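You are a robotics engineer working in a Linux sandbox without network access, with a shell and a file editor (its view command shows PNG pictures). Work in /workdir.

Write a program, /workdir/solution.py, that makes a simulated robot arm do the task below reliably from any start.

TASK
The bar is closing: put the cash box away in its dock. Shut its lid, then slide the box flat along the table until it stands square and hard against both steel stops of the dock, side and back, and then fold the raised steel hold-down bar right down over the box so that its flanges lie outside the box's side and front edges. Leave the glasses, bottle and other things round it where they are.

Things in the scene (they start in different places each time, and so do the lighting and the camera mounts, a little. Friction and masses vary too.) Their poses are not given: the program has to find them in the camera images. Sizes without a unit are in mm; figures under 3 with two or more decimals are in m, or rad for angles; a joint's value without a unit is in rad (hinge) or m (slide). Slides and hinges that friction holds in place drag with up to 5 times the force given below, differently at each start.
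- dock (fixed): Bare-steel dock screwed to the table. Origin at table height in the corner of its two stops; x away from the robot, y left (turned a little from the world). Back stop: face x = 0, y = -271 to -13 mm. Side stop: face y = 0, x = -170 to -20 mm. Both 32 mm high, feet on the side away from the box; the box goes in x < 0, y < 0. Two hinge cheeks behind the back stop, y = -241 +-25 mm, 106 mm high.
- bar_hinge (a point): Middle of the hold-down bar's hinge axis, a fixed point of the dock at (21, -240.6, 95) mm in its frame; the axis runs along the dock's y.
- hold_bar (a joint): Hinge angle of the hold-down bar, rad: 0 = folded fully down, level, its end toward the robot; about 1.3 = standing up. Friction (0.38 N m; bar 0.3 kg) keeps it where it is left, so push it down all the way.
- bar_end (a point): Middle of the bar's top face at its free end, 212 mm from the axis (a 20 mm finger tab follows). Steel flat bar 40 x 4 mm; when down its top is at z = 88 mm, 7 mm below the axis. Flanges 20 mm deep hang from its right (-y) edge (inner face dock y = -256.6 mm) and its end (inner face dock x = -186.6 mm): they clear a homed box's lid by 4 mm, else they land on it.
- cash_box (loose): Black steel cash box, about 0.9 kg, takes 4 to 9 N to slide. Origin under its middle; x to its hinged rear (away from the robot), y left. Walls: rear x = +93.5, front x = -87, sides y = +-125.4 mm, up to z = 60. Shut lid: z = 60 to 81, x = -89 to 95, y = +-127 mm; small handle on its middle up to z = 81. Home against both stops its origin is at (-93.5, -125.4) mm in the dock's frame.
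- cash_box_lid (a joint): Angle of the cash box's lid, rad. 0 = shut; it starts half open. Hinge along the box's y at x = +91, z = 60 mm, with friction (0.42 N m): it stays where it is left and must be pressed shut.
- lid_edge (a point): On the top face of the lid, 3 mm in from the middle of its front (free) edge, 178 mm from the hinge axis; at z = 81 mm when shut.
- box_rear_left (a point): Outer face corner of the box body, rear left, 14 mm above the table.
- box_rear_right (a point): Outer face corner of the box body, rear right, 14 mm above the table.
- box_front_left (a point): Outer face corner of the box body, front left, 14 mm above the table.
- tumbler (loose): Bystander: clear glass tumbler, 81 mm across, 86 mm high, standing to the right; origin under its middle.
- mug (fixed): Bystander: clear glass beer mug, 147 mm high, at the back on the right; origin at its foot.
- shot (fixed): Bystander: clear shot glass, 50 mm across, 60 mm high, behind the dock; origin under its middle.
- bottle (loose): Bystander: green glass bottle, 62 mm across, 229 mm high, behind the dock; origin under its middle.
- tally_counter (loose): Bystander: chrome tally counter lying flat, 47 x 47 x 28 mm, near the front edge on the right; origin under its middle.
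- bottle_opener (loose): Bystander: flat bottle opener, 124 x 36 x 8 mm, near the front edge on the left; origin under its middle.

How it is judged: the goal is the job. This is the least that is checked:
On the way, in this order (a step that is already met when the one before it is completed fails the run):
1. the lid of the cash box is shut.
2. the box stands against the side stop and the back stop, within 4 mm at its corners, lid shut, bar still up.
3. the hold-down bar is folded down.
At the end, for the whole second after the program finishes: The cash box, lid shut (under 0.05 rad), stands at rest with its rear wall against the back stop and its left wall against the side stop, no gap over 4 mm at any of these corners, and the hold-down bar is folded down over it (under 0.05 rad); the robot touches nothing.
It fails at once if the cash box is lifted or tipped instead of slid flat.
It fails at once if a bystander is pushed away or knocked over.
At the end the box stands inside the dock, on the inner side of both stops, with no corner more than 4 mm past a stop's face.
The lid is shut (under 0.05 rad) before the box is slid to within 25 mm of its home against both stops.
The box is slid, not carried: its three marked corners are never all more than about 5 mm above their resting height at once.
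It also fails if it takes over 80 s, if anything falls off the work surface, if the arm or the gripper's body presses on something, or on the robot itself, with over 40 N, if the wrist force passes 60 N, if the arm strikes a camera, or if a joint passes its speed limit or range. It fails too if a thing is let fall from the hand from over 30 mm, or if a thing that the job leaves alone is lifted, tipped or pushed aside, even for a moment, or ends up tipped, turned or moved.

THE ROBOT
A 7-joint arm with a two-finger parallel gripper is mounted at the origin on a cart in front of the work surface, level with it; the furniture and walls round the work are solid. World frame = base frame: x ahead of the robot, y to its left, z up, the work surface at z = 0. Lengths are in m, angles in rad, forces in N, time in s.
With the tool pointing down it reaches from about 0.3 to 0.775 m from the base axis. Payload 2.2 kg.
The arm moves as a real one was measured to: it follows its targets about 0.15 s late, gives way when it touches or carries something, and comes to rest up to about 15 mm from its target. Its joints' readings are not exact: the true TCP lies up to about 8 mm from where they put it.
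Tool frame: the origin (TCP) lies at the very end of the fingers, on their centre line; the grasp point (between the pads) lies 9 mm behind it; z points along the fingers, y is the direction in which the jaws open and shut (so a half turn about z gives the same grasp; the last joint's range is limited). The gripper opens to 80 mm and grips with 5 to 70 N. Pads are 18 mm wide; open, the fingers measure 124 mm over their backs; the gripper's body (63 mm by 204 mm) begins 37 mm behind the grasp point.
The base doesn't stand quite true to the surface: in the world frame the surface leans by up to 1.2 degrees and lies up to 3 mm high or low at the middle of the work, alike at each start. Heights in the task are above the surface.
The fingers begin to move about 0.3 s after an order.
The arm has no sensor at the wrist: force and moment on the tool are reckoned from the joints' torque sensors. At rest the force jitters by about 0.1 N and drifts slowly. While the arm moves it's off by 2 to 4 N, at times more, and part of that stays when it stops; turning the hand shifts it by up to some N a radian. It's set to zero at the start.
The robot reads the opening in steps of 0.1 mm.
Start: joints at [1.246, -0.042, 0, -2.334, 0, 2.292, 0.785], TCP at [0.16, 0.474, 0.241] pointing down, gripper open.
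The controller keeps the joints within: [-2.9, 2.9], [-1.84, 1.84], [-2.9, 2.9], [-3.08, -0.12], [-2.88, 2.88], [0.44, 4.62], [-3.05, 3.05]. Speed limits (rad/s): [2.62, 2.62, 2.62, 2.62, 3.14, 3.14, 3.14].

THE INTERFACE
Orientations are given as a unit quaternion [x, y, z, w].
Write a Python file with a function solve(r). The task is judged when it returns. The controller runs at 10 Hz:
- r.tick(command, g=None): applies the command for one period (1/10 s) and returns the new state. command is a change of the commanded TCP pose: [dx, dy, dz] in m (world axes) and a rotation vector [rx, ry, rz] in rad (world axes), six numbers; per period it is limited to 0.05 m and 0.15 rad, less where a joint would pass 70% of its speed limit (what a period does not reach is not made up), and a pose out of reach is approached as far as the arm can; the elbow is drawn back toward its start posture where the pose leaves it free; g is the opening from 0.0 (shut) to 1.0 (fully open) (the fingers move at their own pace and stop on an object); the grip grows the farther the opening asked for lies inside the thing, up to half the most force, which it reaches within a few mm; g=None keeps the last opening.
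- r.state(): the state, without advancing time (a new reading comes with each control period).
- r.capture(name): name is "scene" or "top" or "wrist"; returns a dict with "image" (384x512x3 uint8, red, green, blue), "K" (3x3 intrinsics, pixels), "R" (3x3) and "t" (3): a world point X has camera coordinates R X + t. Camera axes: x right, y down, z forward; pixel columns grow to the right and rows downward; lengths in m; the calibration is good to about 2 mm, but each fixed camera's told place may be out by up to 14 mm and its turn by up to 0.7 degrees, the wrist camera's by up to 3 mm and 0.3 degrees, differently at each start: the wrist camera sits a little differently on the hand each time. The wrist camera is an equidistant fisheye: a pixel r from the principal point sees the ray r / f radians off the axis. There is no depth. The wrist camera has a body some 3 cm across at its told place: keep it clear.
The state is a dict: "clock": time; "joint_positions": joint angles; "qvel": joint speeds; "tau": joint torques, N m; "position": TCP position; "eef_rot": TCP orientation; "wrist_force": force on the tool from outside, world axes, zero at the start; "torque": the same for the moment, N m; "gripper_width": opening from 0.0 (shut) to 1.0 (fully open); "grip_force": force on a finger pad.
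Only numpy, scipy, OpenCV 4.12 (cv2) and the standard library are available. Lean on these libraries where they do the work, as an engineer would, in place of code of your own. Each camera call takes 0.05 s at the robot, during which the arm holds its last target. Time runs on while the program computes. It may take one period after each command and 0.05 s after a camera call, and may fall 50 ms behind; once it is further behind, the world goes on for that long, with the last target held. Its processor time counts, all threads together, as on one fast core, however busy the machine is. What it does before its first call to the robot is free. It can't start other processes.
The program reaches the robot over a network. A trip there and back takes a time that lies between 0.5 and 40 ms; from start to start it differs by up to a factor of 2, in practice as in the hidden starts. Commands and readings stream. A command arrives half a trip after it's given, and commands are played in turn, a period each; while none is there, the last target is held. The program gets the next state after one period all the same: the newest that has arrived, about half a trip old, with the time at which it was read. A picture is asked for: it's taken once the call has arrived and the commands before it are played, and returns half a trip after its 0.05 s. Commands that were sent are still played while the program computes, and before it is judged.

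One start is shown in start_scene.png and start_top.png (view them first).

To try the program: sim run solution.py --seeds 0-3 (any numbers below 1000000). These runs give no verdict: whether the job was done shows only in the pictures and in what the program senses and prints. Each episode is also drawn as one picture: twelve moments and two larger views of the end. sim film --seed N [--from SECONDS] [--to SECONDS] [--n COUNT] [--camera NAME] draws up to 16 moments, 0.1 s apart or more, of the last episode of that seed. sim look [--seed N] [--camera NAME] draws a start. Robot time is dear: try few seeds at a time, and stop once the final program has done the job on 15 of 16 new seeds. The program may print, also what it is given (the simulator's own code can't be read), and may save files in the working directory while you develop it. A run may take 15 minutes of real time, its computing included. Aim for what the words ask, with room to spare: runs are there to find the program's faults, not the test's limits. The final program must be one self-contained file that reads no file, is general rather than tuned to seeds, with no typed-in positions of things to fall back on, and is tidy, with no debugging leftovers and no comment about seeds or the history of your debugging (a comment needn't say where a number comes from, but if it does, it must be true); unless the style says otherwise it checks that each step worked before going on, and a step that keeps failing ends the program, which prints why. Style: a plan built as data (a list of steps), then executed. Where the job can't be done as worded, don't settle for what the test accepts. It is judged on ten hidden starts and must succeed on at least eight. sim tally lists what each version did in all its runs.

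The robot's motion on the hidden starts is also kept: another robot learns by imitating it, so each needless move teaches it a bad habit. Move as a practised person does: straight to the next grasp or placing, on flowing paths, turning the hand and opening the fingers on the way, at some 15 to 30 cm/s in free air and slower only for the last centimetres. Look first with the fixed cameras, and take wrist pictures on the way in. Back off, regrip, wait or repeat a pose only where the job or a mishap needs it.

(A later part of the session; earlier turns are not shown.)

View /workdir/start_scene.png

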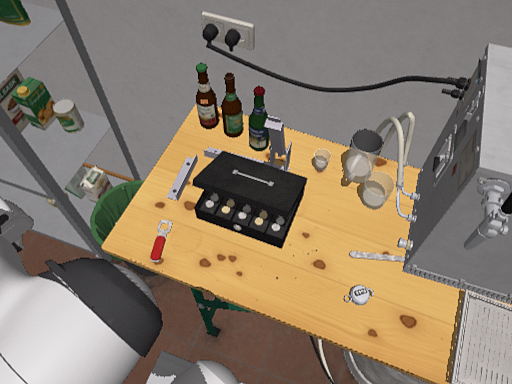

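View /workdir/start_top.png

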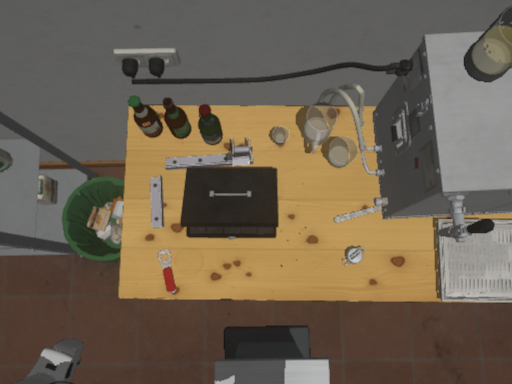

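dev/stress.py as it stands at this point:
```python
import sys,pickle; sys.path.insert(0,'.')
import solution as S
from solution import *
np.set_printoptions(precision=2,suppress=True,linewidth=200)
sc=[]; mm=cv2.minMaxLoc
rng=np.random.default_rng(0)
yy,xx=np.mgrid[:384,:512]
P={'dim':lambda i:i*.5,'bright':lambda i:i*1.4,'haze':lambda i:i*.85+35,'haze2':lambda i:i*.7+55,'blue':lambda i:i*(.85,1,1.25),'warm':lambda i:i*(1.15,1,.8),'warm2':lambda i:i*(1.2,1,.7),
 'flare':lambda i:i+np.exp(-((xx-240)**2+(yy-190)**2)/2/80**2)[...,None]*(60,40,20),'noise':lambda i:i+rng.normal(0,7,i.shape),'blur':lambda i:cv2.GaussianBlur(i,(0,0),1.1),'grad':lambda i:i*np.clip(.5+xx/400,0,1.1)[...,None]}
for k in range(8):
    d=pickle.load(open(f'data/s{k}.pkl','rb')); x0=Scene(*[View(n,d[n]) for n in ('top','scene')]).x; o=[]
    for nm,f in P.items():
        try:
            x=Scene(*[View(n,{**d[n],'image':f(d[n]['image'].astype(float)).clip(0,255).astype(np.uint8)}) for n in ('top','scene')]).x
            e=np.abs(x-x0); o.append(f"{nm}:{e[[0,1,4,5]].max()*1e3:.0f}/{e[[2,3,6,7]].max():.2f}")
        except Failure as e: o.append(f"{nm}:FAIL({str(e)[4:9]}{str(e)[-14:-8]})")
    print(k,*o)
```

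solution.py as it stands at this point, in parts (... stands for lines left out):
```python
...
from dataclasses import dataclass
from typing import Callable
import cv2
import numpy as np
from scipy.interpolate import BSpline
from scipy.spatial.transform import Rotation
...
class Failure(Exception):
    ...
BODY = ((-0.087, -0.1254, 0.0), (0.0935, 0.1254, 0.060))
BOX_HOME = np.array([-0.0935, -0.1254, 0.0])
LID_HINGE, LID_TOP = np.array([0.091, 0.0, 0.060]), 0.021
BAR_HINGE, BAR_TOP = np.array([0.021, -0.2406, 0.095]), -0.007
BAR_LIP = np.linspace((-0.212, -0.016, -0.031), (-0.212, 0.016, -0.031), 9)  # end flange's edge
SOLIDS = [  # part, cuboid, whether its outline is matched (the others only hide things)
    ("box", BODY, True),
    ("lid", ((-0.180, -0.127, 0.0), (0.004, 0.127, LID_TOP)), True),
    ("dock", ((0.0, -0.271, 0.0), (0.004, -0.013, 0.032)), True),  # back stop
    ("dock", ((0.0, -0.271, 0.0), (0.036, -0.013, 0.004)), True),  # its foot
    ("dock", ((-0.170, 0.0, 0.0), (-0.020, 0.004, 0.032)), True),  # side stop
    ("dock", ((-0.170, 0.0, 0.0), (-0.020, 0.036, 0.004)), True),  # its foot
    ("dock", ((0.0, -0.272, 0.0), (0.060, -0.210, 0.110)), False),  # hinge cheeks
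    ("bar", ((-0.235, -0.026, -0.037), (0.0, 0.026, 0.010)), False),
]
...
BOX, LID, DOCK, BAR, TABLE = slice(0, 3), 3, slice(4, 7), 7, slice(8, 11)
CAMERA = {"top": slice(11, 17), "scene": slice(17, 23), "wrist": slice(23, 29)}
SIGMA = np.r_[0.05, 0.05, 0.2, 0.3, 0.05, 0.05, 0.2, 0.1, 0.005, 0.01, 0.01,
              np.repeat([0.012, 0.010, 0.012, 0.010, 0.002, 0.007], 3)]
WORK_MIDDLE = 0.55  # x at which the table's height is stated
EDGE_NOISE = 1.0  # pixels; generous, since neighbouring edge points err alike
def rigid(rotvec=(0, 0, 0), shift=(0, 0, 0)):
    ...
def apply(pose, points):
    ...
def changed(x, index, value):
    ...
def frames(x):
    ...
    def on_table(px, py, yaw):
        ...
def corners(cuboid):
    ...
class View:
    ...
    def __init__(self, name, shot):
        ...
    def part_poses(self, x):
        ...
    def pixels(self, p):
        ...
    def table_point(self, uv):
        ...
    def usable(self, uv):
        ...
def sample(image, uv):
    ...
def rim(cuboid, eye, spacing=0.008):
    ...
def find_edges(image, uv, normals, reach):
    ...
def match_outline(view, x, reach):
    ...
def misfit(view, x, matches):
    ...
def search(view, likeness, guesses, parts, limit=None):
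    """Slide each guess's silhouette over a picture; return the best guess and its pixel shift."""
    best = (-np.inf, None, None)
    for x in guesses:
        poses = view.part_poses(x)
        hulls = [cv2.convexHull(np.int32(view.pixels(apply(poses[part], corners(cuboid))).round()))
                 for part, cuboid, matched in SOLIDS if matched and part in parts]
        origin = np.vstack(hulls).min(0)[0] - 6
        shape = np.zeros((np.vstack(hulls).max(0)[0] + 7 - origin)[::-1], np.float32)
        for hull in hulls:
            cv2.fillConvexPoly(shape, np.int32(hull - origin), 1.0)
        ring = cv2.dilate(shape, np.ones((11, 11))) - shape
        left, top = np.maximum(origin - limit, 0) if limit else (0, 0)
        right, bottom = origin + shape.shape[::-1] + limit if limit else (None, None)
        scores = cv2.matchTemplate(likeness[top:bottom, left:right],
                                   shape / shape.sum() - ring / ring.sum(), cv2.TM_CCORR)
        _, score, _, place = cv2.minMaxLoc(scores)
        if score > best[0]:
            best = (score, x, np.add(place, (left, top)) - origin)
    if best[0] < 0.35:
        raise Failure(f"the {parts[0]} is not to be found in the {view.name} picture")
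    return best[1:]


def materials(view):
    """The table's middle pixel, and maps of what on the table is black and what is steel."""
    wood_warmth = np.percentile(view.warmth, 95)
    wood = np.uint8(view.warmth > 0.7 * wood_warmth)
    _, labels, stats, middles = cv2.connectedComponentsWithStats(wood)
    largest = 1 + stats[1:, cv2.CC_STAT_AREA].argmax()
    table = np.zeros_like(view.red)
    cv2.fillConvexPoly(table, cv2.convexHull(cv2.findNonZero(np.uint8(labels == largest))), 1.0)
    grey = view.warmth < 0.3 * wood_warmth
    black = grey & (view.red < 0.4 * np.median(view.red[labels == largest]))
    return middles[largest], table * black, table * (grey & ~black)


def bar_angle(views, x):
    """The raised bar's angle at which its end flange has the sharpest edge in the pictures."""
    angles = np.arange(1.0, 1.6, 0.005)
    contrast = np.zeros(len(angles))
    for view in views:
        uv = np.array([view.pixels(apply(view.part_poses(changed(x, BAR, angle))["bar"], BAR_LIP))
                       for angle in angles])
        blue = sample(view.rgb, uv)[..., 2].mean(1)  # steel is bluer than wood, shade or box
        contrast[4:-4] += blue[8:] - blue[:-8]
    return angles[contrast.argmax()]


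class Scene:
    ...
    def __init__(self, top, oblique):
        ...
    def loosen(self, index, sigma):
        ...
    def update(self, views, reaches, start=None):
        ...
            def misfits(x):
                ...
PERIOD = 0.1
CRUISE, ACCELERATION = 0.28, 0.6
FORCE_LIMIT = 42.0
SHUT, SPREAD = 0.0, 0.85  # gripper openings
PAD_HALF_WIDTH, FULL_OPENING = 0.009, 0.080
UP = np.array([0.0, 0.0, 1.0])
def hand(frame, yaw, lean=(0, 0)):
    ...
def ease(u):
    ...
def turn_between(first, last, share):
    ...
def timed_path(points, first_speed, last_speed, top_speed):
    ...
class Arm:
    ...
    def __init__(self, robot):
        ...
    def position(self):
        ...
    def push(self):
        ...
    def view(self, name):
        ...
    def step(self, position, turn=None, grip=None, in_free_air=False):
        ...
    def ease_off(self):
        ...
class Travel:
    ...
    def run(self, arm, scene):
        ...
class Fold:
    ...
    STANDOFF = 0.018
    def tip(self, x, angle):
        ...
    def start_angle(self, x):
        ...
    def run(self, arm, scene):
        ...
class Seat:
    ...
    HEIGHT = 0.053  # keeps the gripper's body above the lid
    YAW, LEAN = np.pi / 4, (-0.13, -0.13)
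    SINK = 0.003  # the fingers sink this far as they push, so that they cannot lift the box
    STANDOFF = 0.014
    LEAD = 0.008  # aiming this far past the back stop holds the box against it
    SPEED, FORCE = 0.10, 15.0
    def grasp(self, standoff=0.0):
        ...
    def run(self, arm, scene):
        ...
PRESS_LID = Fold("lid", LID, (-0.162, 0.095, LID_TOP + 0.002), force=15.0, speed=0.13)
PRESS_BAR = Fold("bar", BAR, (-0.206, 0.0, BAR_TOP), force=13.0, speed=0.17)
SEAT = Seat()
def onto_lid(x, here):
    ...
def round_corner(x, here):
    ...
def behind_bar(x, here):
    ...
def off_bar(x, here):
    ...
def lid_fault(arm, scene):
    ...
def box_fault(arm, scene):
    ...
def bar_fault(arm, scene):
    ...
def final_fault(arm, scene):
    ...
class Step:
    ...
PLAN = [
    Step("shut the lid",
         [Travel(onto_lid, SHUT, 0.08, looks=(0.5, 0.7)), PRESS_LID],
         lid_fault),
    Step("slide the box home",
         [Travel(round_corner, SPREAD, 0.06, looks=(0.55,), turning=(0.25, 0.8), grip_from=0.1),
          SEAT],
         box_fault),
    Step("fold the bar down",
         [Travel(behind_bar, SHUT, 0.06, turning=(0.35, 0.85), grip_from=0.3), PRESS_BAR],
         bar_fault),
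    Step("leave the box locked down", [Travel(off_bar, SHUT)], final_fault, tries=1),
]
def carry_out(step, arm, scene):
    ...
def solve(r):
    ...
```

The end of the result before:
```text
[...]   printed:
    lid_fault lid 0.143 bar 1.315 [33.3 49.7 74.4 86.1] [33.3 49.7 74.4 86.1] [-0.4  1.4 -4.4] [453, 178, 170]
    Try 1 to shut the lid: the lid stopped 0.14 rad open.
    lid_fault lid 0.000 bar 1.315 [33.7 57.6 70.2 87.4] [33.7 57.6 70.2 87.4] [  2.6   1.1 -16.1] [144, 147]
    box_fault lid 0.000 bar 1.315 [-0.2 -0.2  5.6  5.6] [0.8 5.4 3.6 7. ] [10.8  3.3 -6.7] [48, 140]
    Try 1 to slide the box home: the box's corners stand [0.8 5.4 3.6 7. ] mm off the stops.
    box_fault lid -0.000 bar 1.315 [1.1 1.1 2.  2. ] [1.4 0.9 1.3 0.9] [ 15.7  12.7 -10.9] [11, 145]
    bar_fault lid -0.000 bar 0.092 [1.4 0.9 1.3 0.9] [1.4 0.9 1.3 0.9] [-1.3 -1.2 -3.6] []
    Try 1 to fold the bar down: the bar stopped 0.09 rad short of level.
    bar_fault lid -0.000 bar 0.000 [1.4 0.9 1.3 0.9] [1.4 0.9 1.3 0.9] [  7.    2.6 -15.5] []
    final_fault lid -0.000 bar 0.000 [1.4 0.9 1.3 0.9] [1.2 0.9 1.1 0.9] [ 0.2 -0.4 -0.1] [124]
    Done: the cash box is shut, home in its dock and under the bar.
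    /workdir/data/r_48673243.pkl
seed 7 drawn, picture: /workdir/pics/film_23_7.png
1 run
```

```bash
cd /workdir; python3 - <<'E'
s=open('solution.py').read()
a=s.index("def materials"); b=s.index("def bar_angle")
s=s[:a]+'''def materials(view):
    """The table's middle pixel, and maps of how black and how steely the things on it are.

    Both are measured against the table's wood, so that the lighting drops out.
    """
    wood = np.uint8(view.warmth > 0.7 * np.percentile(view.warmth, 95))
    _, labels, stats, middles = cv2.connectedComponentsWithStats(wood)
    largest = 1 + stats[1:, cv2.CC_STAT_AREA].argmax()
    wood = labels == largest
    table = np.zeros_like(view.red)
    cv2.fillConvexPoly(table, cv2.convexHull(cv2.findNonZero(np.uint8(wood))), 1.0)
    tint = view.warmth / (view.red + 10)
    black, grey = ((1 - image / np.median(image[wood])).clip(0, 1) for image in (view.red, tint))
    return middles[largest], table * black, table * (grey - black).clip(0, 1)


'''+s[b:]
s=s.replace("if best[0] < 0.35:","if best[0] < 0.15:")
open('solution.py','w').write(s)
E
OMP_NUM_THREADS=1 python3 dev/stress.py
sed 's/    if best\[0\] < 0.15:/    print(round(best[0],2),end=" ")\n    if best[0] < 0.15:/' solution.py > /tmp/sol2.py; python3 -c "
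import sys,pickle; sys.path.insert(0,'/tmp')
from sol2 import *
np.set_printoptions(precision=3,suppress=True,linewidth=200)
for k in range(8):
    d=pickle.load(open(f'data/s{k}.pkl','rb')); print(Scene(*[View(n,d[n]) for n in ('top','scene')]).x[:8])
"
```

```text
0 dim:0/0.00 bright:1/0.00 haze:1/0.00 haze2:1/0.00 blue:1/0.00 warm:1/0.00 warm2:FAIL(dock he top) flare:0/0.00 noise:1/0.00 blur:2/0.01 grad:0/0.00
1 dim:0/0.00 bright:2/0.00 haze:0/0.00 haze2:1/0.00 blue:1/0.00 warm:FAIL(dock he top) warm2:FAIL(dock he top) flare:1/0.00 noise:0/0.00 blur:1/0.00 grad:0/0.00
2 dim:0/0.00 bright:1/0.00 haze:0/0.00 haze2:0/0.00 blue:1/0.00 warm:1/0.00 warm2:FAIL(dock he top) flare:1/0.00 noise:0/0.00 blur:0/0.00 grad:0/0.00
3 dim:0/0.00 bright:2/0.00 haze:0/0.00 haze2:0/0.00 blue:1/0.00 warm:0/0.00 warm2:FAIL(dock he top) flare:1/0.00 noise:0/0.00 blur:1/0.00 grad:0/0.00
4 dim:0/0.00 bright:2/0.00 haze:0/0.00 haze2:0/0.00 blue:1/0.00 warm:0/0.00 warm2:0/0.00 flare:1/0.00 noise:0/0.00 blur:1/0.01 grad:0/0.00
5 dim:0/0.00 bright:2/0.00 haze:0/0.00 haze2:0/0.00 blue:1/0.01 warm:0/0.00 warm2:0/0.00 flare:1/0.00 noise:0/0.00 blur:0/0.00 grad:0/0.00
6 dim:0/0.00 bright:1/0.00 haze:0/0.00 haze2:1/0.00 blue:2/0.01 warm:0/0.00 warm2:0/0.00 flare:1/0.00 noise:0/0.00 blur:0/0.01 grad:0/0.00
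7 dim:0/0.00 bright:1/0.00 haze:0/0.00 haze2:0/0.00 blue:2/0.00 warm:1/0.00 warm2:FAIL(dock he top) flare:1/0.00 noise:1/0.00 blur:1/0.00 grad:0/0.00
0.59 0.61 0.53 0.55 0.49 [ 0.557  0.103 -0.04   0.623  0.7    0.293 -0.089  1.41 ]
0.65 0.67 0.36 0.37 0.66 [0.581 0.091 0.054 0.619 0.695 0.355 0.074 1.245]
0.57 0.59 0.45 0.48 0.58 [ 0.551  0.092 -0.156  0.537  0.696  0.305 -0.067  1.355]
0.66 0.69 0.47 0.49 0.69 [ 0.555  0.034 -0.052  0.673  0.689  0.29   0.016  1.255]
0.67 0.69 0.58 0.64 0.59 [ 0.549  0.064 -0.135  0.718  0.697  0.315 -0.071  1.345]
0.66 0.68 0.53 0.55 0.69 [ 0.558  0.08  -0.126  0.467  0.705  0.334 -0.035  1.415]
0.57 0.59 0.55 0.56 0.6 [ 0.57   0.073 -0.047  0.658  0.697  0.303 -0.013  1.26 ]
0.67 0.72 0.48 0.51 0.59 [ 0.553  0.146  0.021  0.695  0.697  0.346 -0.042  1.315]
```

```bash
cd /workdir; python3 - <<'E'
s=open('solution.py').read()
s=s.replace('''    tint = view.warmth / (view.red + 10)
''','''    tint = view.warmth / (view.red + 10)
    tint -= np.percentile(tint, 15)  # the tint that the light gives to grey things
''')
open('solution.py','w').write(s)
E
OMP_NUM_THREADS=1 python3 dev/stress.py; awk 'length>100' solution.py; cat solution.py
```

```text
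0 dim:0/0.00 bright:1/0.00 haze:1/0.00 haze2:1/0.00 blue:1/0.00 warm:1/0.00 warm2:4/0.01 flare:0/0.00 noise:1/0.00 blur:2/0.01 grad:0/0.00
1 dim:0/0.00 bright:2/0.00 haze:0/0.00 haze2:1/0.00 blue:1/0.00 warm:0/0.00 warm2:1/0.00 flare:1/0.00 noise:0/0.00 blur:0/0.00 grad:0/0.00
2 dim:0/0.00 bright:1/0.00 haze:0/0.00 haze2:0/0.00 blue:1/0.01 warm:1/0.00 warm2:1/0.00 flare:1/0.00 noise:0/0.00 blur:0/0.00 grad:0/0.00
3 dim:0/0.00 bright:2/0.00 haze:0/0.00 haze2:0/0.00 blue:2/0.00 warm:0/0.00 warm2:1/0.00 flare:1/0.00 noise:0/0.00 blur:1/0.00 grad:0/0.00
4 dim:0/0.00 bright:2/0.00 haze:0/0.00 haze2:0/0.00 blue:1/0.00 warm:0/0.00 warm2:0/0.00 flare:1/0.00 noise:0/0.00 blur:1/0.01 grad:0/0.00
5 dim:0/0.00 bright:2/0.00 haze:0/0.00 haze2:0/0.00 blue:1/0.01 warm:0/0.00 warm2:1/0.00 flare:1/0.00 noise:0/0.00 blur:1/0.00 grad:0/0.00
6 dim:0/0.00 bright:1/0.00 haze:0/0.00 haze2:1/0.00 blue:1/0.01 warm:1/0.00 warm2:1/0.00 flare:1/0.00 noise:0/0.00 blur:0/0.01 grad:0/0.00
7 dim:0/0.00 bright:1/0.00 haze:0/0.00 haze2:0/0.00 blue:2/0.00 warm:1/0.00 warm2:1/0.00 flare:1/0.00 noise:1/0.00 blur:1/0.00 grad:0/0.00
        pressing = np.linalg.norm(arm.target - start) > 0.004  # then the target lies beyond the hand
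"""Put the cash box away: shut its lid, slide it into its dock, fold the bar down over it.

The box and the dock are found by matching their outlines in the pictures. The job itself is
PLAN, a list of steps, each with its moves and a check.
"""
from dataclasses import dataclass
from typing import Callable

import cv2
import numpy as np
from scipy.interpolate import BSpline
from scipy.spatial.transform import Rotation

cv2.setNumThreads(1)


class Failure(Exception):
    """The job cannot go on; the message says why."""


# ---------------------------------------------------------------------------- the model (m, rad)
# Solids are cuboids (low corner, high corner) in the frame of their part. The frames of the lid
# and the bar lie on their hinges; both reach out along -x.
BODY = ((-0.087, -0.1254, 0.0), (0.0935, 0.1254, 0.060))
BOX_HOME = np.array([-0.0935, -0.1254, 0.0])
LID_HINGE, LID_TOP = np.array([0.091, 0.0, 0.060]), 0.021
BAR_HINGE, BAR_TOP = np.array([0.021, -0.2406, 0.095]), -0.007
BAR_LIP = np.linspace((-0.212, -0.016, -0.031), (-0.212, 0.016, -0.031), 9)  # end flange's edge
SOLIDS = [  # part, cuboid, whether its outline is matched (the others only hide things)
    ("box", BODY, True),
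    ("lid", ((-0.180, -0.127, 0.0), (0.004, 0.127, LID_TOP)), True),
    ("dock", ((0.0, -0.271, 0.0), (0.004, -0.013, 0.032)), True),  # back stop
    ("dock", ((0.0, -0.271, 0.0), (0.036, -0.013, 0.004)), True),  # its foot
    ("dock", ((-0.170, 0.0, 0.0), (-0.020, 0.004, 0.032)), True),  # side stop
    ("dock", ((-0.170, 0.0, 0.0), (-0.020, 0.036, 0.004)), True),  # its foot
    ("dock", ((0.0, -0.272, 0.0), (0.060, -0.210, 0.110)), False),  # hinge cheeks
    ("bar", ((-0.235, -0.026, -0.037), (0.0, 0.026, 0.010)), False),
]

# An estimate is one vector: box and dock on the table (x, y, yaw), the two hinge angles, the
# table's plane (height, roll, pitch) and the error in each camera's told pose (shift, turn).
BOX, LID, DOCK, BAR, TABLE = slice(0, 3), 3, slice(4, 7), 7, slice(8, 11)
CAMERA = {"top": slice(11, 17), "scene": slice(17, 23), "wrist": slice(23, 29)}
SIGMA = np.r_[0.05, 0.05, 0.2, 0.3, 0.05, 0.05, 0.2, 0.1, 0.005, 0.01, 0.01,
              np.repeat([0.012, 0.010, 0.012, 0.010, 0.002, 0.007], 3)]
WORK_MIDDLE = 0.55  # x at which the table's height is stated
EDGE_NOISE = 1.0  # pixels; generous, since neighbouring edge points err alike


def rigid(rotvec=(0, 0, 0), shift=(0, 0, 0)):
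    pose = np.eye(4)
    pose[:3, :3] = cv2.Rodrigues(np.array(rotvec, float))[0]
    pose[:3, 3] = shift
    return pose


def apply(pose, points):
    return np.asarray(points) @ pose[:3, :3].T + pose[:3, 3]


def changed(x, index, value):
    x = x.copy()
    x[index] = value
    return x


def frames(x):
    """World pose of every part for the estimate x."""
    height, roll, pitch = x[TABLE]

    def on_table(px, py, yaw):
        z = height + roll * py - pitch * (px - WORK_MIDDLE)
        return rigid((roll, pitch, 0), (px, py, z)) @ rigid((0, 0, yaw))

    box, dock = on_table(*x[BOX]), on_table(*x[DOCK])
    return {"box": box, "lid": box @ rigid((0, x[LID], 0), LID_HINGE),
            "dock": dock, "bar": dock @ rigid((0, x[BAR], 0), BAR_HINGE)}


def corners(cuboid):
    return np.stack(np.meshgrid(*np.transpose(cuboid)), -1).reshape(-1, 3)


# ---------------------------------------------------------------------------- seeing
class View:
    """One picture with its calibration."""

    def __init__(self, name, shot):
        self.name = name
        self.rgb = shot["image"].astype(np.float32)
        self.red = self.rgb[..., 0].copy()  # low on the box alone
        self.warmth = self.red - self.rgb[..., 2]  # high on wood alone, lit or shaded
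        K = np.asarray(shot["K"])
        self.focal, self.centre = K[0, 0], K[:2, 2]
        self.told = np.eye(4)
        self.told[:3, :3], self.told[:3, 3] = shot["R"], shot["t"]

    def part_poses(self, x):
        """Pose of every part in the camera's frame."""
        error = x[CAMERA[self.name]]
        camera = rigid(error[3:], error[:3]) @ self.told
        return {part: camera @ pose for part, pose in frames(x).items()}

    def pixels(self, p):
        """Project points given in the camera's frame."""
        if self.name == "wrist":
            off_axis = np.hypot(p[:, 0], p[:, 1]) + 1e-12
            scale = np.arctan2(off_axis, p[:, 2]) / off_axis
        else:
            scale = 1 / p[:, 2]
        return p[:, :2] * (self.focal * scale)[:, None] + self.centre

    def table_point(self, uv):
        """World x, y of the table under a fixed camera's pixel."""
        pose = np.linalg.inv(self.told)
        ray = pose[:3, :3] @ np.r_[(uv - self.centre) / self.focal, 1]
        return (pose[:3, 3] - ray * pose[2, 3] / ray[2])[:2]

    def usable(self, uv):
        ok = (uv > 4).all(1) & (uv < np.array(self.red.shape[::-1]) - 5).all(1)
        if self.name == "wrist":  # the hand fills the bottom of the picture
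            ok &= (uv[:, 1] < 325) & ((uv[:, 1] < 265) | (uv[:, 0] > 370))
        return ok


def sample(image, uv):
    uv = uv.astype(np.float32)
    return cv2.remap(image, uv[..., 0], uv[..., 1], cv2.INTER_LINEAR,
                     borderMode=cv2.BORDER_REPLICATE)


def rim(cuboid, eye, spacing=0.008):
    """Points on a cuboid's silhouette as seen from eye, and the edge's direction at each."""
    ends = np.array(cuboid)
    facing = np.array([eye < ends[0], eye > ends[1]])
    points, tangents = [], []
    for a, b, c in ((0, 1, 2), (1, 2, 0), (2, 0, 1)):
        n = int((ends[1, a] - ends[0, a]) / spacing)
        for i, j in ((0, 0), (0, 1), (1, 0), (1, 1)):
            if facing[i, b] != facing[j, c]:
                edge = np.empty((n, 3))
                edge[:, a] = np.linspace(*ends[:, a], 2 * n + 1)[1::2]
                edge[:, b], edge[:, c] = ends[i, b], ends[j, c]
                points.append(edge)
                tangents.append(np.tile(np.eye(3)[a], (n, 1)))
    return np.vstack(points), np.vstack(tangents)


def find_edges(image, uv, normals, reach):
    """Where the image steps up from low to high along each normal, and whether it does."""
    steps = np.arange(-reach - 2, reach + 2.1, 0.5)
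    profile = sample(image, uv[:, None] + steps[:, None] * normals[:, None])
    steps, slope = steps[4:-4], profile[:, 6:-2] - profile[:, 2:-6]
    score = slope * (profile[:, :-8] < 0.5 * profile[:, 8:]) * (1 - 0.4 * (steps / reach) ** 2)
    rows, best = np.arange(len(uv)), score[:, 1:-1].argmax(1) + 1
    before, peak, after = (slope[rows, best + k] for k in (-1, 0, 1))
    fraction = np.clip(0.5 * (after - before) / np.maximum(2 * peak - before - after, 1e-3), -1, 1)
    return uv + (steps[best] + 0.5 * fraction)[:, None] * normals, score[rows, best] > 20


def match_outline(view, x, reach):
    """Pair the model's visible outline with edges within reach pixels.

    Returns (part, model points, edge pixels, outward normals) for each solid.
    """
    poses = view.part_poses(x)
    eyes = {part: -pose[:3, :3].T @ pose[:3, 3] for part, pose in poses.items()}
    matches = []
    for part, cuboid, matched in SOLIDS:
        if not matched:
            continue
        points, tangents = rim(cuboid, eyes[part])
        seen = apply(poses[part], points)
        out = np.cross(seen, tangents @ poses[part][:3, :3].T)  # scaled below to a pixel outward
        out *= (-np.sign(out @ apply(poses[part], np.mean(cuboid, 0))) / view.focal
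                * np.linalg.norm(seen, axis=1) / np.linalg.norm(out, axis=1))[:, None]
        uv = view.pixels(seen)
        normals = view.pixels(seen + out) - uv
        normals /= np.linalg.norm(normals, axis=1, keepdims=True)
        keep = view.usable(uv)
        beyond = np.array([seen + 0.2 * out, seen + 3 * out])
        for other, block, _ in SOLIDS:
            if part == "lid" and other == "dock" and block[1][2] < 0.01:
                continue  # the black lid shows well against a stop's foot
            cuts = (np.array(block) - eyes[other])[:, None, None] / (beyond @ poses[other][:3, :3])
            keep &= (cuts.min(0).max(-1) > cuts.max(0).min(-1)).all(0)
        if keep.any():
            image = view.warmth if part == "dock" else view.red
            edges, found = find_edges(image, uv[keep], normals[keep], reach)
            if found.any():
                matches.append((part, points[keep][found], edges[found], normals[keep][found]))
    return matches


def misfit(view, x, matches):
    """Distance in pixels of each matched edge from the model's outline."""
    poses = view.part_poses(x)
    seen = np.vstack([apply(poses[part], points) for part, points, _, _ in matches])
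    edges, normals = (np.vstack([match[k] for match in matches]) for k in (2, 3))
    return ((view.pixels(seen) - edges) * normals).sum(1)


def search(view, likeness, guesses, parts, limit=None):
    """Slide each guess's silhouette over a picture; return the best guess and its pixel shift."""
    best = (-np.inf, None, None)
    for x in guesses:
        poses = view.part_poses(x)
        hulls = [cv2.convexHull(np.int32(view.pixels(apply(poses[part], corners(cuboid))).round()))
                 for part, cuboid, matched in SOLIDS if matched and part in parts]
        origin = np.vstack(hulls).min(0)[0] - 6
        shape = np.zeros((np.vstack(hulls).max(0)[0] + 7 - origin)[::-1], np.float32)
        for hull in hulls:
            cv2.fillConvexPoly(shape, np.int32(hull - origin), 1.0)
        ring = cv2.dilate(shape, np.ones((11, 11))) - shape
        left, top = np.maximum(origin - limit, 0) if limit else (0, 0)
        right, bottom = origin + shape.shape[::-1] + limit if limit else (None, None)
        scores = cv2.matchTemplate(likeness[top:bottom, left:right],
                                   shape / shape.sum() - ring / ring.sum(), cv2.TM_CCORR)
        _, score, _, place = cv2.minMaxLoc(scores)
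        if score > best[0]:
            best = (score, x, np.add(place, (left, top)) - origin)
    if best[0] < 0.15:
        raise Failure(f"the {parts[0]} is not to be found in the {view.name} picture")
    return best[1:]


def materials(view):
    """The table's middle pixel, and maps of how black and how steely the things on it are.

    Both are measured against the table's wood, so that the lighting drops out.
    """
    wood = np.uint8(view.warmth > 0.7 * np.percentile(view.warmth, 95))
    _, labels, stats, middles = cv2.connectedComponentsWithStats(wood)
    largest = 1 + stats[1:, cv2.CC_STAT_AREA].argmax()
    wood = labels == largest
    table = np.zeros_like(view.red)
    cv2.fillConvexPoly(table, cv2.convexHull(cv2.findNonZero(np.uint8(wood))), 1.0)
    tint = view.warmth / (view.red + 10)
    tint -= np.percentile(tint, 15)  # the tint that the light gives to grey things
    black, grey = ((1 - image / np.median(image[wood])).clip(0, 1) for image in (view.red, tint))
    return middles[largest], table * black, table * (grey - black).clip(0, 1)


def bar_angle(views, x):
    """The raised bar's angle at which its end flange has the sharpest edge in the pictures."""
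    angles = np.arange(1.0, 1.6, 0.005)
    contrast = np.zeros(len(angles))
    for view in views:
        uv = np.array([view.pixels(apply(view.part_poses(changed(x, BAR, angle))["bar"], BAR_LIP))
                       for angle in angles])
        blue = sample(view.rgb, uv)[..., 2].mean(1)  # steel is bluer than wood, shade or box
        contrast[4:-4] += blue[8:] - blue[:-8]
    return angles[contrast.argmax()]


class Scene:
    """The estimate x of where things are, with its covariance."""

    def __init__(self, top, oblique):
        x = np.zeros(len(SIGMA))
        x[LID], x[BAR] = 0.6, 1.3
        middle, black, steel = materials(top)
        for place, parts, likeness in ((BOX, ("box", "lid"), black), (DOCK, ("dock",), steel)):
            pixel, x[place] = middle, (*top.table_point(middle), 0)
            for yaws, limit in ((np.arange(-0.3, 0.31, 0.1), None), (np.arange(-2, 3) * 0.03, 15)):
                guesses = [changed(x, place, x[place] + (0, 0, yaw)) for yaw in yaws]
                x, shift = search(top, likeness, guesses, parts, limit)
                pixel = pixel + shift
                x[place][:2] = top.table_point(pixel)
        guesses = [changed(x, LID, angle) for angle in np.arange(0.2, 1.25, 0.1)]
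        x, shift = search(oblique, materials(oblique)[1], guesses, ("box", "lid"), 25)
        self.x, self.covariance = x, np.diag(SIGMA ** 2)
        camera_turn = np.r_[0, 0, 0, -shift[1], shift[0], 0] / oblique.focal
        if self.update([top, oblique], (6, 4, 2), changed(x, CAMERA["scene"], camera_turn)) < 200:
            raise Failure("the outlines of the box and the dock do not fit the pictures")
        self.x[BAR] = bar_angle([top, oblique], self.x)

    def loosen(self, index, sigma):
        """Allow for things having moved by about sigma."""
        self.covariance += np.diag(changed(np.zeros(len(SIGMA)), index, np.square(sigma)))

    def update(self, views, reaches, start=None):
        """Fold pictures into the estimate, seeking edges within each reach (pixels) in turn.

        Returns the number of outline points that the result fits to within a pixel.
        """
        root = np.linalg.cholesky(self.covariance)  # x = self.x + root @ z, z of unit variance
        z = np.zeros(len(SIGMA)) if start is None else np.linalg.solve(root, start - self.x)
        for reach in reaches:
            x = self.x + root @ z
            matches = [match_outline(view, x, reach) for view in views]
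            if not all(matches):
                return 0

            def misfits(x):
                return np.concatenate([misfit(v, x, m) for v, m in zip(views, matches)])

            # One linearisation a round keeps this quick enough to run while the arm moves.
            errors = misfits(x) / EDGE_NOISE
            slopes = np.transpose([(misfits(x + 1e-3 * column) / EDGE_NOISE - errors) / 1e-3
                                   for column in root.T])
            tolerance = 0.2 * reach / EDGE_NOISE
            z_now = z
            for _ in range(10):  # reweighted least squares with Cauchy weights
                weights = 1 / (1 + ((errors + slopes @ (z - z_now)) / tolerance) ** 2)
                information = slopes.T * weights @ slopes + np.eye(len(z))
                z = np.linalg.solve(information, slopes.T * weights @ (slopes @ z_now - errors))
        self.x = self.x + root @ z
        self.covariance = root @ np.linalg.inv(information) @ root.T
        return (np.abs(misfits(self.x)) < 1).sum()


# ---------------------------------------------------------------------------- moving
PERIOD = 0.1
CRUISE, ACCELERATION = 0.28, 0.6
FORCE_LIMIT = 42.0
SHUT, SPREAD = 0.0, 0.85  # gripper openings
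PAD_HALF_WIDTH, FULL_OPENING = 0.009, 0.080
UP = np.array([0.0, 0.0, 1.0])


def hand(frame, yaw, lean=(0, 0)):
    """Fingers down in a frame, turned by yaw, the wrist leaning toward the frame's x and y."""
    return (Rotation.from_matrix(frame[:3, :3]) * Rotation.from_rotvec((-lean[1], lean[0], 0))
            * Rotation.from_euler("xz", (np.pi, yaw)))


def ease(u):
    u = np.clip(u, 0, 1)
    return u * u * (3 - 2 * u)


def turn_between(first, last, share):
    return Rotation.from_rotvec(ease(share) * (last * first.inv()).as_rotvec()) * first


def timed_path(points, first_speed, last_speed, top_speed):
    """Positions, one a period, along a smooth curve that rounds the corners of a polyline."""
    knots = np.r_[0, 0, np.linspace(0, 1, len(points) - 1), 1, 1]
    curve = BSpline(knots, np.array(points), 2)(np.linspace(0, 1, 200))
    chords = np.diff(curve, axis=0)
    lengths = np.linalg.norm(chords, axis=1) + 1e-9
    bends = np.linalg.norm(np.diff(chords / lengths[:, None], axis=0), axis=1) / lengths[1:]
    bend_speeds = np.sqrt(ACCELERATION / (bends + 1e-6)).clip(0.05, top_speed)
    limits = np.r_[first_speed, bend_speeds, last_speed]
    along = np.r_[0, np.cumsum(lengths)]
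    speeds = np.sqrt((limits ** 2 + 2 * ACCELERATION * np.abs(along[:, None] - along)).min(1))
    times = np.r_[0, np.cumsum(2 * lengths / (speeds[1:] + speeds[:-1]))]
    ticks = np.linspace(0, times[-1], max(2, round(times[-1] / PERIOD)) + 1)[1:]
    return np.transpose([np.interp(ticks, times, axis) for axis in curve.T])


class Arm:
    """The robot, steered by absolute targets."""

    def __init__(self, robot):
        self.robot = robot
        self.state = robot.state()
        self.target, self.target_turn = self.position, Rotation.from_quat(self.state["eef_rot"])
        self.speed = 0.0  # of the target
        self.moved = np.zeros(3)  # by the hand in the last period
        self.force_offset = np.zeros(3)

    @property
    def position(self):
        return np.array(self.state["position"])

    @property
    def push(self):
        """The force with which the hand presses on things, in world axes."""
        return self.force_offset - self.state["wrist_force"]

    def view(self, name):
        return View(name, self.robot.capture(name))

    def step(self, position, turn=None, grip=None, in_free_air=False):
        """Command one period. In free air the force reading's offset is learnt."""
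        shift = position - self.target
        spin = np.zeros(3) if turn is None else (turn * self.target_turn.inv()).as_rotvec()
        shift *= min(1, 0.04 / (np.linalg.norm(shift) + 1e-9))
        spin *= min(1, 0.12 / (np.linalg.norm(spin) + 1e-9))
        before = self.position
        self.state = self.robot.tick(np.r_[shift, spin], grip)
        self.target = self.target + shift
        self.target_turn = Rotation.from_rotvec(spin) * self.target_turn
        self.speed, self.moved = np.linalg.norm(shift) / PERIOD, self.position - before
        if in_free_air:
            self.force_offset -= 0.25 * self.push.clip(-3, 3)
        if np.linalg.norm(self.push) > FORCE_LIMIT:
            raise Failure("the hand met more resistance than the job accounts for")

    def ease_off(self):
        """Stop pressing and draw back a little from whatever resists."""
        away = -0.015 * self.push / max(np.linalg.norm(self.push), 5.0)
        shift = self.position + away - self.target
        for _ in range(3):
            self.robot.tick(np.r_[shift / 3, 0, 0, 0])


@dataclass
class Travel:
    """Carry the hand through free air, taking wrist pictures and correcting the aim on the way.

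    looks, turning and grip_from are shares of the travel time.
    """
    route: Callable  # (estimate, where the hand is) -> polyline, final orientation
    grip: float
    arrival_speed: float = 0.0
    looks: tuple = ()
    turning: tuple = (0.1, 0.85)
    grip_from: float = 0.0

    def run(self, arm, scene):
        start, first_turn = arm.position, arm.target_turn
        points, last_turn = self.route(scene.x, start)
        pressing = np.linalg.norm(arm.target - start) > 0.004  # then the target lies beyond the hand
        lead_in = [arm.target, start] if pressing else [arm.target]
        path = timed_path(lead_in + points, 0.0, self.arrival_speed, CRUISE)
        looks = [int(share * len(path)) for share in self.looks]
        for i in range(len(path)):
            share = (i + 1) / len(path)
            turn = turn_between(first_turn, last_turn, np.interp(share, self.turning, (0, 1)))
            arm.step(path[i], turn, self.grip if share >= self.grip_from else None,
                     in_free_air=np.linalg.norm(arm.position - start) > 0.01)
            if i in looks:
                scene.update([arm.view("wrist")], (28, 14, 5, 2) if i == looks[0] else (12, 5, 2))
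                points, last_turn = self.route(scene.x, start)
                path[i:] += np.outer(ease(np.linspace(0, 1, len(path) - i)), points[-1] - path[-1])


@dataclass
class Fold:
    """Press a hinged part down with the shut fingertips, along its arc, until it stops them."""
    part: str
    angle: int  # its place in the estimate
    spot: tuple  # where the fingers press, in the part's frame
    force: float  # more than the hinge can drag with
    speed: float

    STANDOFF = 0.018

    def tip(self, x, angle):
        """Where the TCP is when the fingertips' near edge is on the spot, the hinge at angle."""
        poses = frames(changed(x, self.angle, angle))
        return apply(poses[self.part], self.spot) + PAD_HALF_WIDTH * poses["dock"][:3, 0]

    def start_angle(self, x):
        return x[self.angle] + self.STANDOFF / -self.spot[0]

    def run(self, arm, scene):
        x, radius = scene.x, -self.spot[0]
        to_go, speed = self.start_angle(x) * radius, arm.speed
        while to_go > -0.05:
            down = -frames(changed(x, self.angle, max(to_go / radius, 0)))[self.part][:3, 2]
            force, stalled = arm.push @ down, to_go < 0 and arm.moved @ down < 0.001
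            if force > (self.force if stalled else 30.0):
                break
            speed = min(speed + 0.04, self.speed, 0.03 + 2.2 * max(to_go, 0))
            to_go -= speed * PERIOD
            arm.step(self.tip(x, max(to_go / radius, 0)) + max(-to_go, 0) * down)
        height = arm.position[2] - self.tip(x, 0)[2]
        scene.x[self.angle] = np.arcsin(np.clip(height / radius, 0, 1))


class Seat:
    """Slide the box with its front right corner between the spread fingers.

    It goes to the back stop first and along that to the side stop, so that it does not wedge
    askew between the two. Then the hand presses until both stops push back.
    """
    HEIGHT = 0.053  # keeps the gripper's body above the lid
    YAW, LEAN = np.pi / 4, (-0.13, -0.13)
    SINK = 0.003  # the fingers sink this far as they push, so that they cannot lift the box
    STANDOFF = 0.014
    LEAD = 0.008  # aiming this far past the back stop holds the box against it
    SPEED, FORCE = 0.10, 15.0

    def grasp(self, standoff=0.0):
        """The TCP in the box's frame, when the pads stand off the corner by so much."""
        depth = SPREAD * FULL_OPENING / 2 - PAD_HALF_WIDTH - standoff
        return np.array(BODY[0]) + (depth / np.sqrt(2), depth / np.sqrt(2), self.HEIGHT)

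    def run(self, arm, scene):
        poses = frames(scene.x)
        dock, axes = poses["dock"], poses["dock"][:3, :2]
        first = apply(np.linalg.inv(dock) @ poses["box"], self.grasp())
        last = BOX_HOME + self.grasp() + (self.LEAD, 0, -self.SINK)
        landing = changed(last, 1, min(first[1] + last[0] - first[0], last[1] - 0.002))
        points = [arm.target, *apply(dock, [first, landing, last])]
        first_turn, square = arm.target_turn, hand(dock, self.YAW, self.LEAN)
        for i, position in enumerate(timed_path(points, arm.speed, 0.04, self.SPEED)):
            arm.step(position, turn_between(first_turn, square, i / 7))
        for _ in range(25):
            lacking = self.FORCE - arm.push @ axes
            if (lacking < 2).all() and np.linalg.norm(arm.moved) < 0.001:
                break
            arm.step(arm.target + axes @ np.clip(0.0004 * lacking, 0, 0.004), square)
        # The corner is where the fingers are; the check's picture tells how the box is turned.
        origin = arm.position - dock[:3, :3] @ self.grasp()
        scene.x[BOX] = *origin[:2], scene.x[DOCK][2]


# The hand leans as it presses the lid, which puts the fingertips' low corner 2 mm under the TCP.
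PRESS_LID = Fold("lid", LID, (-0.162, 0.095, LID_TOP + 0.002), force=15.0, speed=0.13)
PRESS_BAR = Fold("bar", BAR, (-0.206, 0.0, BAR_TOP), force=13.0, speed=0.17)
SEAT = Seat()


# ---------------------------------------------------------------------------- routes
def onto_lid(x, here):
    """In over the lid's left end, the hand edge-on to the raised bar and leaning off it."""
    goal = PRESS_LID.tip(x, PRESS_LID.start_angle(x))
    above = goal + 0.07 * UP
    points = [np.r_[(here[:2] + above[:2]) / 2, above[2] + 0.02], above, goal]
    return points, hand(frames(x)["dock"], 1.6, (-0.1, 0.2))


def round_corner(x, here):
    """Up off the lid, across it and down outside the box's front right corner."""
    box = frames(x)["box"]
    outside = apply(box, SEAT.grasp(0.04))
    points = [outside, apply(box, SEAT.grasp(SEAT.STANDOFF))]
    if here[2] > outside[2] + 0.015:  # on a second try the hand is beside the box already
        points = [here + 0.04 * UP, outside + 0.075 * UP] + points
    return points, hand(box, SEAT.YAW, SEAT.LEAN)


def behind_bar(x, here):
    """Back off the corner, rise in front of the bar, pass over its tab and drop in behind it."""
    dock = frames(x)["dock"]
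    goal = PRESS_BAR.tip(x, PRESS_BAR.start_angle(x))
    back = here - dock[:3, :2] @ (0.035, 0.025) + 0.015 * UP
    above = goal + 0.06 * UP + 0.01 * dock[:3, 0]
    return [back, np.r_[back[:2], above[2] - 0.015], above, goal], hand(dock, 0.0)


def off_bar(x, here):
    return [here + 0.03 * UP, here + 0.06 * UP], hand(frames(x)["dock"], 0.0)


# ---------------------------------------------------------------------------- checks
# Each returns what is still wrong, or None.
def lid_fault(arm, scene):
    scene.loosen(BOX, (0.01, 0.01, 0.06))  # pressing the lid can shift the box
    if scene.x[LID] > 0.04:
        return f"the lid stopped {scene.x[LID]:.2f} rad open"
    scene.x[LID] = 0.0
    return None


def box_fault(arm, scene):
    scene.loosen(BOX, (0.005, 0.005, 0.05))
    scene.update([arm.view("top")], (6, 3, 2))
    poses = frames(scene.x)
    (front, right, _), (rear, left, _) = BODY
    points = apply(np.linalg.inv(poses["dock"]) @ poses["box"],
                   [(rear, right, 0), (rear, left, 0), (front, left, 0)])
    gaps = -np.r_[points[:2, 0], points[1:, 1]]  # two to the back stop, two to the side stop
    if np.abs(gaps).max() > 0.003:
        return f"the box's corners stand {np.round(gaps * 1000, 1)} mm off the stops"
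    return None


def bar_fault(arm, scene):
    if scene.x[BAR] > 0.035:
        return f"the bar stopped {scene.x[BAR]:.2f} rad short of level"
    return None


def final_fault(arm, scene):
    view = arm.view("wrist")
    pose = view.part_poses(scene.x)["bar"]
    on_bar = np.linspace((-0.17, 0.007, BAR_TOP), (-0.09, 0.007, BAR_TOP), 20)
    bar, lid = (np.median(sample(view.red, view.pixels(apply(pose, points))[None]))
                for points in (on_bar, on_bar + (0, 0.035, -0.007)))
    if bar < 1.3 * lid:
        return "the bar is not to be seen lying across the lid"
    return box_fault(arm, scene)


# ---------------------------------------------------------------------------- the plan
@dataclass
class Step:
    name: str
    moves: list
    fault: Callable
    tries: int = 3


PLAN = [
    Step("shut the lid",
         [Travel(onto_lid, SHUT, 0.08, looks=(0.5, 0.7)), PRESS_LID],
         lid_fault),
    Step("slide the box home",
         [Travel(round_corner, SPREAD, 0.06, looks=(0.55,), turning=(0.25, 0.8), grip_from=0.1),
          SEAT],
         box_fault),
    Step("fold the bar down",
         [Travel(behind_bar, SHUT, 0.06, turning=(0.35, 0.85), grip_from=0.3), PRESS_BAR],
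         bar_fault),
    Step("leave the box locked down", [Travel(off_bar, SHUT)], final_fault, tries=1),
]


def carry_out(step, arm, scene):
    for attempt in range(1, step.tries + 1):
        for move in step.moves:
            move.run(arm, scene)
        fault = step.fault(arm, scene)
        if fault is None:
            return
        print(f"Try {attempt} to {step.name}: {fault}.")
    raise Failure(f"could not {step.name}: {fault}")


def solve(r):
    arm = Arm(r)
    try:
        scene = Scene(arm.view("top"), arm.view("scene"))
        for step in PLAN:
            carry_out(step, arm, scene)
        print("Done: the cash box is shut, home in its dock and under the bar.")
    except Failure as failure:
        arm.ease_off()
        print(f"Stopped: {failure}.")
```

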